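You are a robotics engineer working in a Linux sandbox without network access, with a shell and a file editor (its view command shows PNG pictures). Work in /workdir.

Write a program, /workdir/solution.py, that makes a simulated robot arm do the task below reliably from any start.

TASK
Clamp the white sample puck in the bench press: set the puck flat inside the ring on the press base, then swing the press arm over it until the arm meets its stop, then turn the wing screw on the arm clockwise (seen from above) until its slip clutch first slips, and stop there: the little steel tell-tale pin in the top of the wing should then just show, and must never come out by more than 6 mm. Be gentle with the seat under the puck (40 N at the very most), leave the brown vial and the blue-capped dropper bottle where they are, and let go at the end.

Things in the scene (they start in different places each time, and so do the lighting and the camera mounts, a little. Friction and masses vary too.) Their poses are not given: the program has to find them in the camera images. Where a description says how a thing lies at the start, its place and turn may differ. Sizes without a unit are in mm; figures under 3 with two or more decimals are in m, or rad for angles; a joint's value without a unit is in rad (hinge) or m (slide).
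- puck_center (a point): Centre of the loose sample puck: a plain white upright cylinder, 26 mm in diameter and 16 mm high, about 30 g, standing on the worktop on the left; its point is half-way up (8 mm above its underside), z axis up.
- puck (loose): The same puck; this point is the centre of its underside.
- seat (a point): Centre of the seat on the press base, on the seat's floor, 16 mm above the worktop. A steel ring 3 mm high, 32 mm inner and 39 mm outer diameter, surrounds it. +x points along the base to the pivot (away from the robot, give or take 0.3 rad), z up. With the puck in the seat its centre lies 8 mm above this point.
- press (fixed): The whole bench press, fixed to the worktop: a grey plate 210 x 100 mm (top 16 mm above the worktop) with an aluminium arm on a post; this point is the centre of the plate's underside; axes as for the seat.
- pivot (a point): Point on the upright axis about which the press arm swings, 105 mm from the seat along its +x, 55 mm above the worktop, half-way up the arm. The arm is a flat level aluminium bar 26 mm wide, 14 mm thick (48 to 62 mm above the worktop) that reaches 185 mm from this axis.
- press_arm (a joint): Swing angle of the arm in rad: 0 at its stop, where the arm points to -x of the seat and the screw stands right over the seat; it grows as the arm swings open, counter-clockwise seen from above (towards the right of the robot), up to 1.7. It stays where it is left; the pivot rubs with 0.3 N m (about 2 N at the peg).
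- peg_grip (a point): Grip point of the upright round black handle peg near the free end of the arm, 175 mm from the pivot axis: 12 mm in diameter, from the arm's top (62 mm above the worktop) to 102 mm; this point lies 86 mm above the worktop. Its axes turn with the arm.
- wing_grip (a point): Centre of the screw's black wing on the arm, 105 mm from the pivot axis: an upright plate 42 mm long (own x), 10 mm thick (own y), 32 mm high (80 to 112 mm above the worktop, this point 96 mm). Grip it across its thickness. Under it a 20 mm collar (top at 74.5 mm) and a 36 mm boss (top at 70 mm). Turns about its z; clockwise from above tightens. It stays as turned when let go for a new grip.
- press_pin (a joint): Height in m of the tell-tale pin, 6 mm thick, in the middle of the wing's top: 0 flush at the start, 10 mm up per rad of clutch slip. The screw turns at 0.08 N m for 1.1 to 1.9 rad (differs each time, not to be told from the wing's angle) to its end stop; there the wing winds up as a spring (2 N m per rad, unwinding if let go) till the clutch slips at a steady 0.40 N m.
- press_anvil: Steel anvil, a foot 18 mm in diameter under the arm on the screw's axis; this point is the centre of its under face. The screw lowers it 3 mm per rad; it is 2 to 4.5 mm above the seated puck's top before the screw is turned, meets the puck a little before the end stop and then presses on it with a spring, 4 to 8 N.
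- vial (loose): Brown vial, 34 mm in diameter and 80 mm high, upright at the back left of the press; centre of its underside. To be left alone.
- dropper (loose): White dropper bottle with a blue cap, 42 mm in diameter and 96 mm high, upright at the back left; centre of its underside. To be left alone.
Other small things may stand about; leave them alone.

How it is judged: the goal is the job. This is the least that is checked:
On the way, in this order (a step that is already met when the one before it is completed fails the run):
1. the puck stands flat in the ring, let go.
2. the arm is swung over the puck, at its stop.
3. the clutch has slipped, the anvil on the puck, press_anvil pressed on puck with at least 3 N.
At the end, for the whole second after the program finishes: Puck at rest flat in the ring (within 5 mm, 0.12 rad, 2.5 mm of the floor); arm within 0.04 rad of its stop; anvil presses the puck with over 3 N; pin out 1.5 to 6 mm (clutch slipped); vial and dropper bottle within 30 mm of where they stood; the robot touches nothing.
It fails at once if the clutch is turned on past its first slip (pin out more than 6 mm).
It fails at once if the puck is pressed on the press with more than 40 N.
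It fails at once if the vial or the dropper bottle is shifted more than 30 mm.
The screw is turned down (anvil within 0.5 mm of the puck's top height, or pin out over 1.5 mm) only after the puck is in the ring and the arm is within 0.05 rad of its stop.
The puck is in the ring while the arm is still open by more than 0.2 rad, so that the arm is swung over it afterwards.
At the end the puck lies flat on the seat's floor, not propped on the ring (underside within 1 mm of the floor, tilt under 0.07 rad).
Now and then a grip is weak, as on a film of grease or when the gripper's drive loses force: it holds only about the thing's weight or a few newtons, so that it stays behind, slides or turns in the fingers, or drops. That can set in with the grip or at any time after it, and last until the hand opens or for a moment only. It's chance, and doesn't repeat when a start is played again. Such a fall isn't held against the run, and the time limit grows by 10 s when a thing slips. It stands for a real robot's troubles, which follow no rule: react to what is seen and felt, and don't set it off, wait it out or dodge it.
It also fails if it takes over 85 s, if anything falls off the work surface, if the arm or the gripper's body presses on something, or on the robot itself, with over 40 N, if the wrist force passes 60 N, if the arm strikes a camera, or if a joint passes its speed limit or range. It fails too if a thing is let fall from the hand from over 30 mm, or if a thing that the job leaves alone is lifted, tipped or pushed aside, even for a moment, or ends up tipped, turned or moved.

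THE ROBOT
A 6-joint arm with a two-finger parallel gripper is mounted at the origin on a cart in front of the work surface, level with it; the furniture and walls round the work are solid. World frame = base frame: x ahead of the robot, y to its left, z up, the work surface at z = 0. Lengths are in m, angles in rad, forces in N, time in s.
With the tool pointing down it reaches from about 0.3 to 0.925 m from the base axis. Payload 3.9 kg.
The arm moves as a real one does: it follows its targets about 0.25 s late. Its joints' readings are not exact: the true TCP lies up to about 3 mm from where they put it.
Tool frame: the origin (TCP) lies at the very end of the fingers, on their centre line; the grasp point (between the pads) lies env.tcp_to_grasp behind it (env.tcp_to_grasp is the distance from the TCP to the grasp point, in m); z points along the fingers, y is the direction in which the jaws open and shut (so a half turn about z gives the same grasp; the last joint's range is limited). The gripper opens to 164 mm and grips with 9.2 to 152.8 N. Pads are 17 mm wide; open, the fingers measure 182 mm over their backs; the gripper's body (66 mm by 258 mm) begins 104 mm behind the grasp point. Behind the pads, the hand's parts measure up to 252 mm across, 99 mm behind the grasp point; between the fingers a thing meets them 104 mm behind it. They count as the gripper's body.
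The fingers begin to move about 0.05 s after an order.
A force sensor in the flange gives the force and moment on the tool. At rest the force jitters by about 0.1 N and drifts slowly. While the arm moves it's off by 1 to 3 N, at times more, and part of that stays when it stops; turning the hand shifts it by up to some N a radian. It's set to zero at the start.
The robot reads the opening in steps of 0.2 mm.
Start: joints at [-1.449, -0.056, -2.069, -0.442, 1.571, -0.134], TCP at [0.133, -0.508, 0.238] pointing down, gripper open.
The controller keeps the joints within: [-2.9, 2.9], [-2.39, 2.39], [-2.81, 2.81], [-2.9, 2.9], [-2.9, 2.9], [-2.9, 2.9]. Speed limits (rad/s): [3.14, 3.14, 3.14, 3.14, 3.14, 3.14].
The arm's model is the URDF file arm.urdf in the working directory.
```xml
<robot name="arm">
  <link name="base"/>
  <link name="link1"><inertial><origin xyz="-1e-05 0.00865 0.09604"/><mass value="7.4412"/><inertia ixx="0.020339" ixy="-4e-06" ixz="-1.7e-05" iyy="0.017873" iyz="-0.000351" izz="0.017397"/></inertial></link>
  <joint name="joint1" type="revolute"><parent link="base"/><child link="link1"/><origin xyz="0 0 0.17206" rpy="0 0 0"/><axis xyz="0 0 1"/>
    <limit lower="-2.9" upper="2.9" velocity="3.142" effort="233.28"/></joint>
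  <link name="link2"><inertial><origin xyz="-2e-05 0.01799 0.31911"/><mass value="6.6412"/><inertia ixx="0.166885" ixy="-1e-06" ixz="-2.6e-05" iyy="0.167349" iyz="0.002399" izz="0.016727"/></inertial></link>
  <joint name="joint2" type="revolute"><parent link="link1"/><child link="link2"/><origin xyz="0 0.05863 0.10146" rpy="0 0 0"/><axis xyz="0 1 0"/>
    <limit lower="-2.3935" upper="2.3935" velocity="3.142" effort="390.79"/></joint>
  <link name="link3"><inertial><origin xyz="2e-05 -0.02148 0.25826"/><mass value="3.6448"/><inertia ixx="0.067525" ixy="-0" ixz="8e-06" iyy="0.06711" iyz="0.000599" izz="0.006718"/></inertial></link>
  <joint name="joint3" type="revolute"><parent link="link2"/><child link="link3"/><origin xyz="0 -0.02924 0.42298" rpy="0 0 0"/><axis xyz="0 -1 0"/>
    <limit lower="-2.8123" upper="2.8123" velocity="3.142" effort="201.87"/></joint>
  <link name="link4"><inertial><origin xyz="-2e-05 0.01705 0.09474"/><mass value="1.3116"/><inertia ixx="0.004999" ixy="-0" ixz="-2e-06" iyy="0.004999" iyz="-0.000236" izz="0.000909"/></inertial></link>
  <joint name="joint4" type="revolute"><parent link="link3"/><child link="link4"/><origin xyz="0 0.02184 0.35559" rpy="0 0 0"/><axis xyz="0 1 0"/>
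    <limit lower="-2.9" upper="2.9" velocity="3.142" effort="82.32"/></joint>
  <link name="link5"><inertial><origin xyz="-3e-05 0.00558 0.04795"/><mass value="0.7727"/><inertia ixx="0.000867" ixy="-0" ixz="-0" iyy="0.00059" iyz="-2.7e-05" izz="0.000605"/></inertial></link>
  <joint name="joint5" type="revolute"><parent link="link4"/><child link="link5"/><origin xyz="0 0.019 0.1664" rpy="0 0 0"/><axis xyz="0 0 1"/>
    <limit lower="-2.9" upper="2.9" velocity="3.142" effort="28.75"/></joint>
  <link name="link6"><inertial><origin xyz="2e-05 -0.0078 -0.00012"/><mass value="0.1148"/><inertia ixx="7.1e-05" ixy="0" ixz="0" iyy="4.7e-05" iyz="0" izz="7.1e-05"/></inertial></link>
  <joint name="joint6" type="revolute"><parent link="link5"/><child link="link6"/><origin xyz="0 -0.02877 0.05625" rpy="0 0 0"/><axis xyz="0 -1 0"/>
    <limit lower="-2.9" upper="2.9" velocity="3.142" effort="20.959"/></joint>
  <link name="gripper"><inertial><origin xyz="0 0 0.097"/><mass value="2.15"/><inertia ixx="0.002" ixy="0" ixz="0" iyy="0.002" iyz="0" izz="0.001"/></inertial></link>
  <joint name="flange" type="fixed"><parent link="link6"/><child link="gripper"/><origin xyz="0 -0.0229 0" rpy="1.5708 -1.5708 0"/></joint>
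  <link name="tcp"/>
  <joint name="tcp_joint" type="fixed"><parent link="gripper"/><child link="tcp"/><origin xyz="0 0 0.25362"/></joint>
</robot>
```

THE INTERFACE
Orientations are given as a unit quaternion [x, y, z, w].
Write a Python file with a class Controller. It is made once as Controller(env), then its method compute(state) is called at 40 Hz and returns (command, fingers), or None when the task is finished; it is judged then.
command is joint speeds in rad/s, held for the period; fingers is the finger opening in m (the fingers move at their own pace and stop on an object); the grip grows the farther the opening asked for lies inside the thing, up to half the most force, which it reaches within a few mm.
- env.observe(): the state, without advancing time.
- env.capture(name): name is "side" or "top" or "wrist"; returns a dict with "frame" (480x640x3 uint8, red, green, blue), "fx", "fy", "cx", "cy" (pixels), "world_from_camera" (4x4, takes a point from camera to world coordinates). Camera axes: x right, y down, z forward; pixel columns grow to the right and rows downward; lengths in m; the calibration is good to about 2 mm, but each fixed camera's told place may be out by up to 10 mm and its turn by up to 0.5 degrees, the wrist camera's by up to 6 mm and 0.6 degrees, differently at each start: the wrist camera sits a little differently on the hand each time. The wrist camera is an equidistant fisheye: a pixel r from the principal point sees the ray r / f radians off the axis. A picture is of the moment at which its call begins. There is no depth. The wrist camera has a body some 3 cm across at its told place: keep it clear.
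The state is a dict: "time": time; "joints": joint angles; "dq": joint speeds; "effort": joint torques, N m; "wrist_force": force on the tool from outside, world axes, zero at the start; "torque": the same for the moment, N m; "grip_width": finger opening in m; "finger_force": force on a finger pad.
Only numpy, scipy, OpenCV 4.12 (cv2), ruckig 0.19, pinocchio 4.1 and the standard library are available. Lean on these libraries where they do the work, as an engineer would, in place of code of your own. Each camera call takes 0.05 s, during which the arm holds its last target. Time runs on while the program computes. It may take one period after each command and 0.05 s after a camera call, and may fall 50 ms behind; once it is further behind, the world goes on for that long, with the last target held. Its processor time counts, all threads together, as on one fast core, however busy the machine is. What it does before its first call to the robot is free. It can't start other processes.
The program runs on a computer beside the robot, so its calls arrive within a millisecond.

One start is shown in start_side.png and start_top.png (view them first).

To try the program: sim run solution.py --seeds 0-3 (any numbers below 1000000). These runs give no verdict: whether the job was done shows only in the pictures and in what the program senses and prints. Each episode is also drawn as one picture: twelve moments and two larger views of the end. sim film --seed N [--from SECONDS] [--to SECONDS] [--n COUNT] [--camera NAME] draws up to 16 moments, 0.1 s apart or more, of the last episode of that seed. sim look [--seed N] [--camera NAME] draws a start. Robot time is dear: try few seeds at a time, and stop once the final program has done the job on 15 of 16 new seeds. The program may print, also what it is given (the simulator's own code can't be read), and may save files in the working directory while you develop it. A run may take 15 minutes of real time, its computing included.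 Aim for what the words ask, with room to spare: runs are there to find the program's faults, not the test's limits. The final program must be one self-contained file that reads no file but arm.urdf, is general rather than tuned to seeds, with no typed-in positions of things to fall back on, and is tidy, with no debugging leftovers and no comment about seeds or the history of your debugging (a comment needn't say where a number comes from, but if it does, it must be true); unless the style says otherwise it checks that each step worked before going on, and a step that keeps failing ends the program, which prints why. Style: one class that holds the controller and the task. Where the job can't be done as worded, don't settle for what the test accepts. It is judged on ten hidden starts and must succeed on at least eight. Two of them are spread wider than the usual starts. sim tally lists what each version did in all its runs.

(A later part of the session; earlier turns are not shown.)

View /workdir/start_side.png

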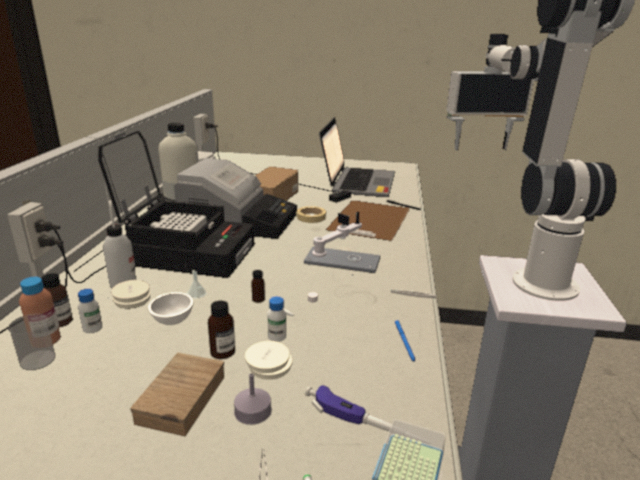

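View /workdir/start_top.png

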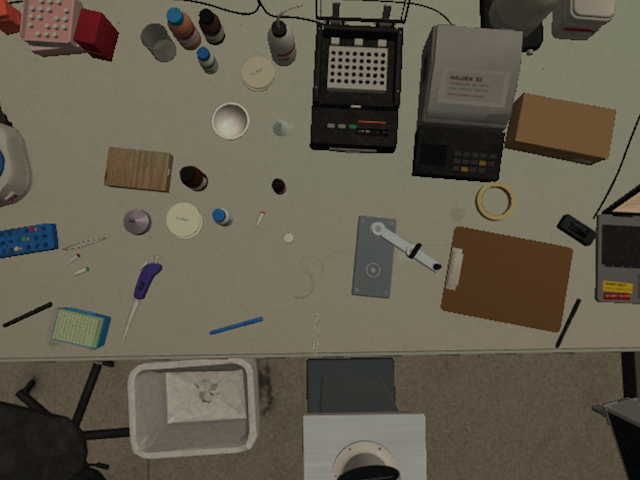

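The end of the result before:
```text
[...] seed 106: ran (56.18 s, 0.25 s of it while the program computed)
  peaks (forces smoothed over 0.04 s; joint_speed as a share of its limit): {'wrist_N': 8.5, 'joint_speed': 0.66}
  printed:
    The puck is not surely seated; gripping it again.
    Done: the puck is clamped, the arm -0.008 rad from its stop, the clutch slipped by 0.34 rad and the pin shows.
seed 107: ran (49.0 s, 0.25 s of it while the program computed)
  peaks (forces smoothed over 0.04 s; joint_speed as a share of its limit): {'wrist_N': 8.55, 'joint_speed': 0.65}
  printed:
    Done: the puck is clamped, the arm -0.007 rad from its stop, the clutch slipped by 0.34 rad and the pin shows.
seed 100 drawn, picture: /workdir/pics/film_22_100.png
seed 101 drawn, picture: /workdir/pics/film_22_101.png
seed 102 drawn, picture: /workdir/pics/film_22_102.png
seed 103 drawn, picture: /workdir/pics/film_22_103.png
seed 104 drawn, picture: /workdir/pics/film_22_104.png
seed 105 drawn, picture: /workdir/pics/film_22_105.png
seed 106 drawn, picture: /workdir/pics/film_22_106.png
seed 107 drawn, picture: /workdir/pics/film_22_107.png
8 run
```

```bash
cd /workdir; python3 - <<'E'
import cv2,numpy as np
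T=[]
for s in range(100,108):
    a=cv2.imread(f'pics/film_22_{s}.png')[675:];T.append(np.hstack([cv2.resize(a[70:250,180:420],(480,360),interpolation=cv2.INTER_CUBIC),a[40:400,620:1100]]))
cv2.imwrite('dev/m.png',np.vstack([np.hstack(T[i:i+2]) for i in range(0,8,2)]))
E
sim film --seed 106 --from 11 --to 20 --n 12 --camera wrist
```

View /workdir/dev/m.png

```text
picture: /workdir/pics/part_0_106.png
```

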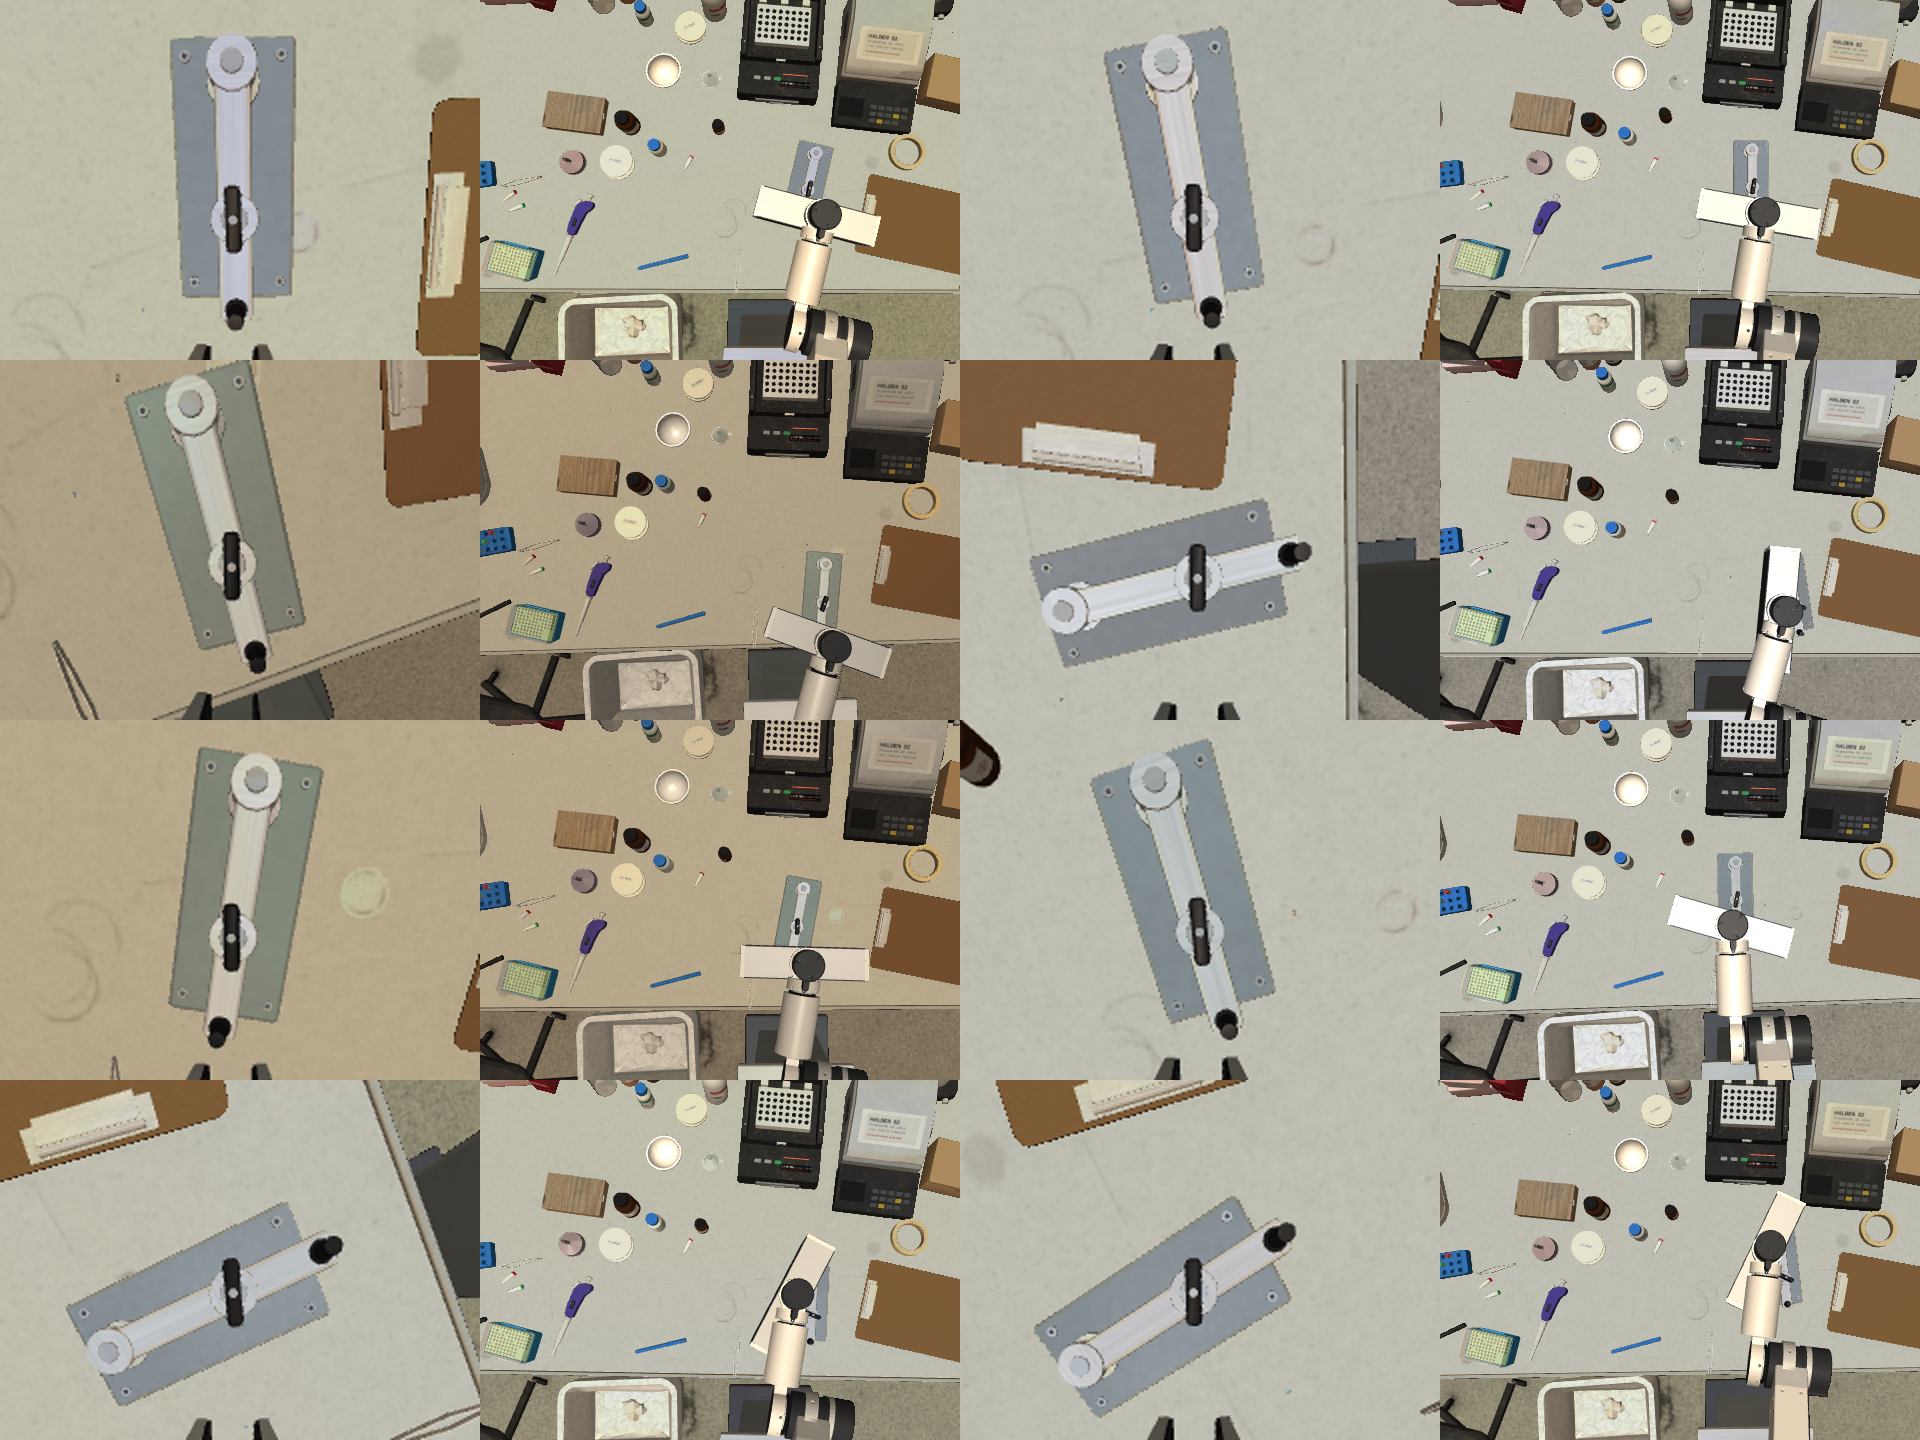

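View /workdir/pics/part_0_106.png

```bash
cd /workdir; sim run solution.py --seeds 108-115
```

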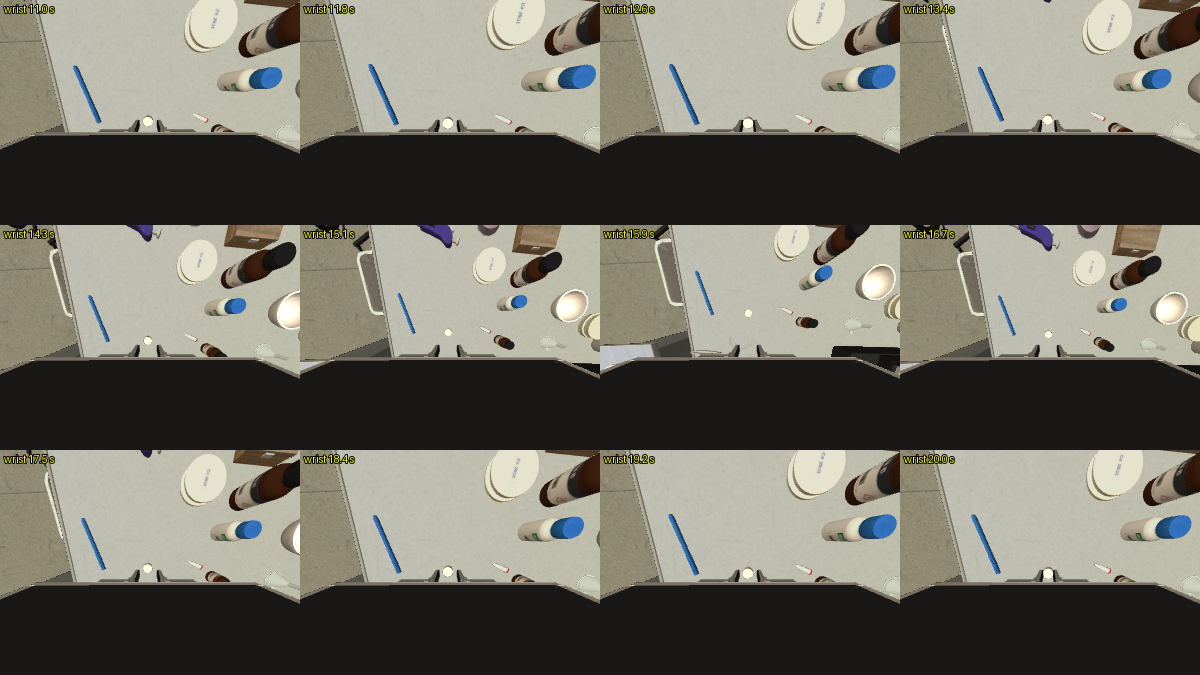

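```text
seed 108: ran (49.05 s, 0.2 s of it while the program computed)
  peaks (forces smoothed over 0.04 s; joint_speed as a share of its limit): {'wrist_N': 11.83, 'joint_speed': 0.64}
  printed:
    Done: the puck is clamped, the arm -0.012 rad from its stop, the clutch slipped by 0.34 rad and the pin shows.
seed 109: ran (49.15 s, 0.2 s of it while the program computed)
  peaks (forces smoothed over 0.04 s; joint_speed as a share of its limit): {'wrist_N': 13.13, 'joint_speed': 0.62}
  printed:
    Done: the puck is clamped, the arm -0.007 rad from its stop, the clutch slipped by 0.34 rad and the pin shows.
seed 110: ran (45.98 s, 0.25 s of it while the program computed)
  peaks (forces smoothed over 0.04 s; joint_speed as a share of its limit): {'wrist_N': 8.21, 'joint_speed': 0.63}
  printed:
    Done: the puck is clamped, the arm -0.006 rad from its stop, the clutch slipped by 0.34 rad and the pin shows.
seed 111: ran (50.98 s, 0.23 s of it while the program computed)
  peaks (forces smoothed over 0.04 s; joint_speed as a share of its limit): {'wrist_N': 12.96, 'joint_speed': 0.67}
  printed:
    Done: the puck is clamped, the arm -0.002 rad from its stop, the clutch slipped by 0.34 rad and the pin shows.
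seed 112: ran (47.18 s, 0.11 s of it while the program computed)
  peaks (forces smoothed over 0.04 s; joint_speed as a share of its limit): {'wrist_N': 15.82, 'joint_speed': 0.63}
  printed:
    Done: the puck is clamped, the arm -0.003 rad from its stop, the clutch slipped by 0.34 rad and the pin shows.
seed 113: ran (66.65 s, 0.12 s of it while the program computed)
  peaks (forces smoothed over 0.04 s; joint_speed as a share of its limit): {'wrist_N': 8.34, 'joint_speed': 0.66}
  printed:
    The puck is not surely seated; gripping it again.
    The puck is not surely seated; gripping it again.
    Done: the puck is clamped, the arm -0.003 rad from its stop, the clutch slipped by 0.34 rad and the pin shows.
seed 114: ran (47.86 s, 0.28 s of it while the program computed)
  peaks (forces smoothed over 0.04 s; joint_speed as a share of its limit): {'wrist_N': 9.06, 'joint_speed': 0.66}
  printed:
    Done: the puck is clamped, the arm -0.008 rad from its stop, the clutch slipped by 0.34 rad and the pin shows.
seed 115: ran (49.33 s, 0.31 s of it while the program computed)
  peaks (forces smoothed over 0.04 s; joint_speed as a share of its limit): {'wrist_N': 12.5, 'joint_speed': 0.68}
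  printed:
    Done: the puck is clamped, the arm -0.013 rad from its stop, the clutch slipped by 0.34 rad and the pin shows.
seed 108 drawn, picture: /workdir/pics/film_30_108.png
seed 109 drawn, picture: /workdir/pics/film_30_109.png
seed 110 drawn, picture: /workdir/pics/film_30_110.png
seed 111 drawn, picture: /workdir/pics/film_30_111.png
seed 112 drawn, picture: /workdir/pics/film_30_112.png
seed 113 drawn, picture: /workdir/pics/film_30_113.png
seed 114 drawn, picture: /workdir/pics/film_30_114.png
seed 115 drawn, picture: /workdir/pics/film_30_115.png
8 run
```

```bash
cd /workdir; p=$(sim film --seed 113 --from 12 --to 39 --n 16 --camera wrist | awk '{print $2}'); cp $p dev/f113.png; python3 - <<'E'
import cv2,numpy as np
T=[]
for s in range(108,116):
    a=cv2.imread(f'pics/film_30_{s}.png')[675:];T.append(np.hstack([cv2.resize(a[70:250,180:420],(480,360),interpolation=cv2.INTER_CUBIC),a[40:400,620:1100]]))
cv2.imwrite('dev/m.png',np.vstack([np.hstack(T[i:i+2]) for i in range(0,8,2)]))
E
sim tally solution.py; grep -n -i -E "seed|debug" solution.py; awk 'length>100' solution.py
```

View /workdir/dev/m.png

View /workdir/dev/f113.png

```text
version 1, dev/probe.py: 1 runs, on seeds 0; peak wrist force 0 N, highest fall 0 mm, largest shift of a thing to be left alone 0 mm
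version 2, dev/probe2.py: 1 runs, on seeds 2; peak wrist force 3 N, highest fall 0 mm, largest shift of a thing to be left alone 0 mm
version 3, dev/logged.py: 1 runs, on seeds 2; peak wrist force 2 N, highest fall 0 mm, largest shift of a thing to be left alone 0 mm
version 4, dev/logged.py: 1 runs, on seeds 2; peak wrist force 32 N, highest fall 0 mm, largest shift of a thing to be left alone 0 mm
version 5, dev/logged.py: 4 runs, on seeds 0-1,8,10; peak wrist force 24 N, highest fall 0 mm, largest shift of a thing to be left alone 0 mm
version 6, dev/logged.py: 4 runs, on seeds 25,42,54,59; peak wrist force 15 N, highest fall 0 mm, largest shift of a thing to be left alone 0 mm
version 7, dev/i1.py: 1 runs, on seeds 3; peak wrist force 10 N, highest fall 4 mm, largest shift of a thing to be left alone 0 mm
version 8, dev/i2.py: 1 runs, on seeds 4; peak wrist force 14 N, highest fall 3 mm, largest shift of a thing to be left alone 0 mm
version 9, solution.py as it stands: 16 runs, on seeds 100-115; peak wrist force 16 N, highest fall 2 mm, largest shift of a thing to be left alone 0 mm
```

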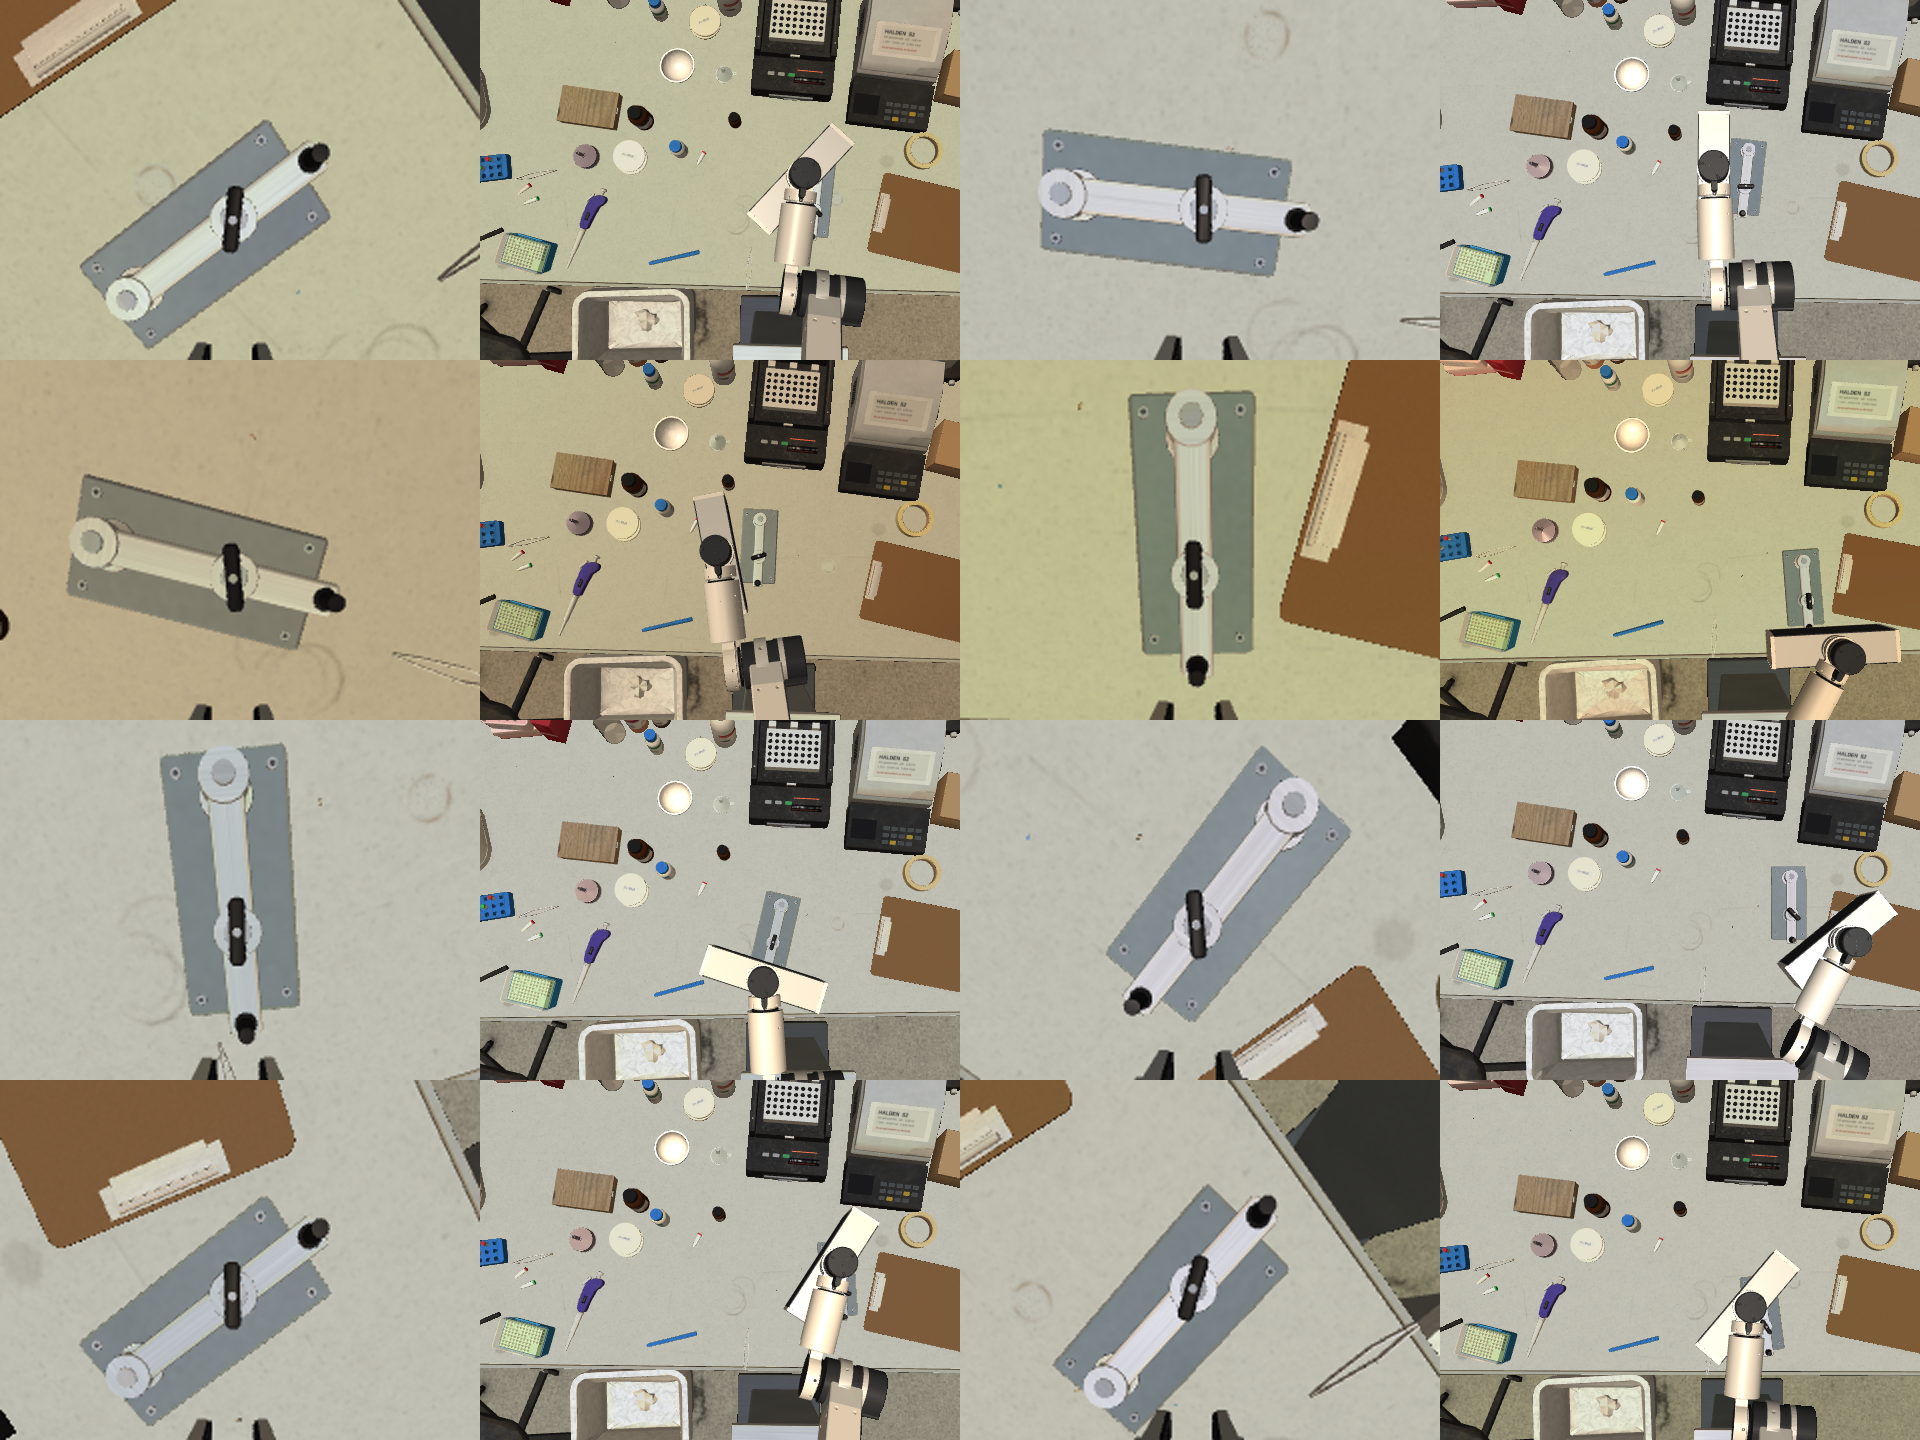

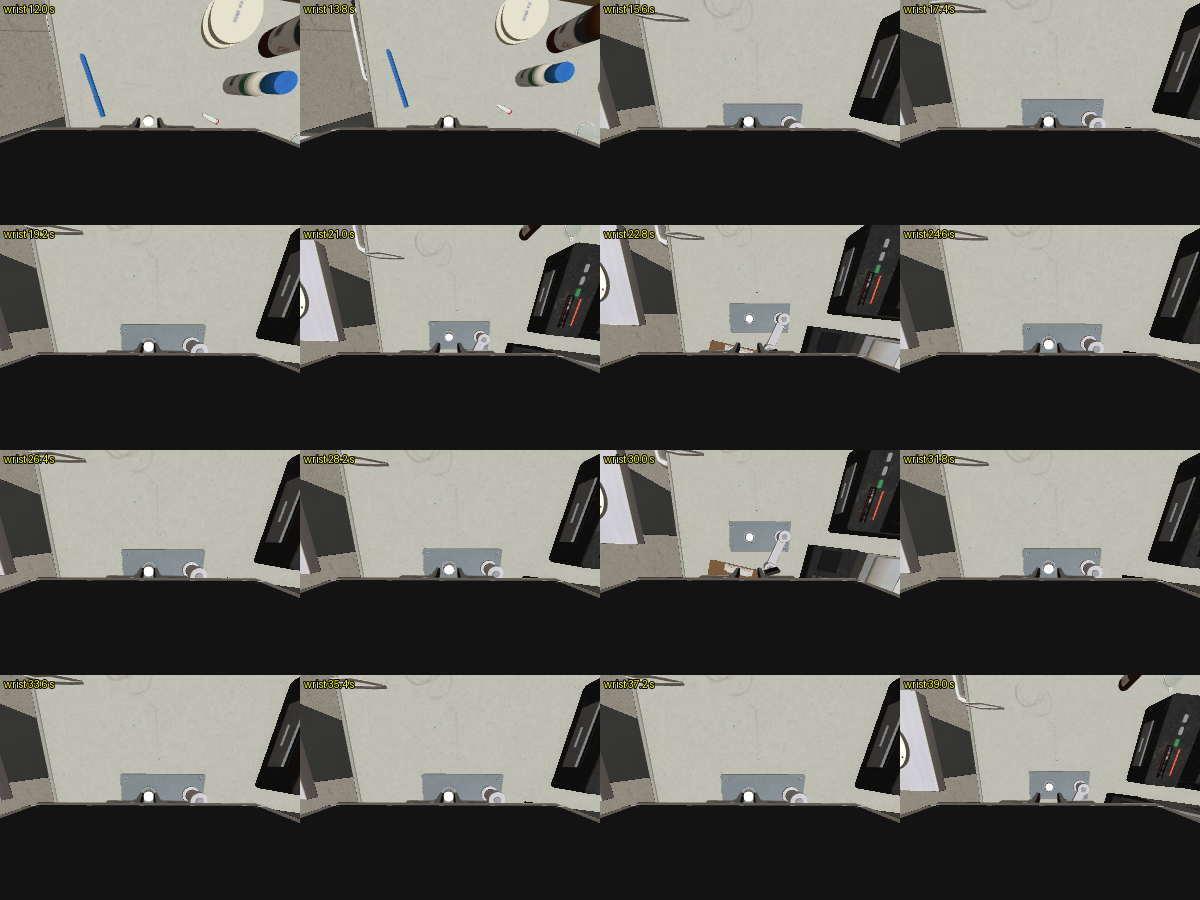

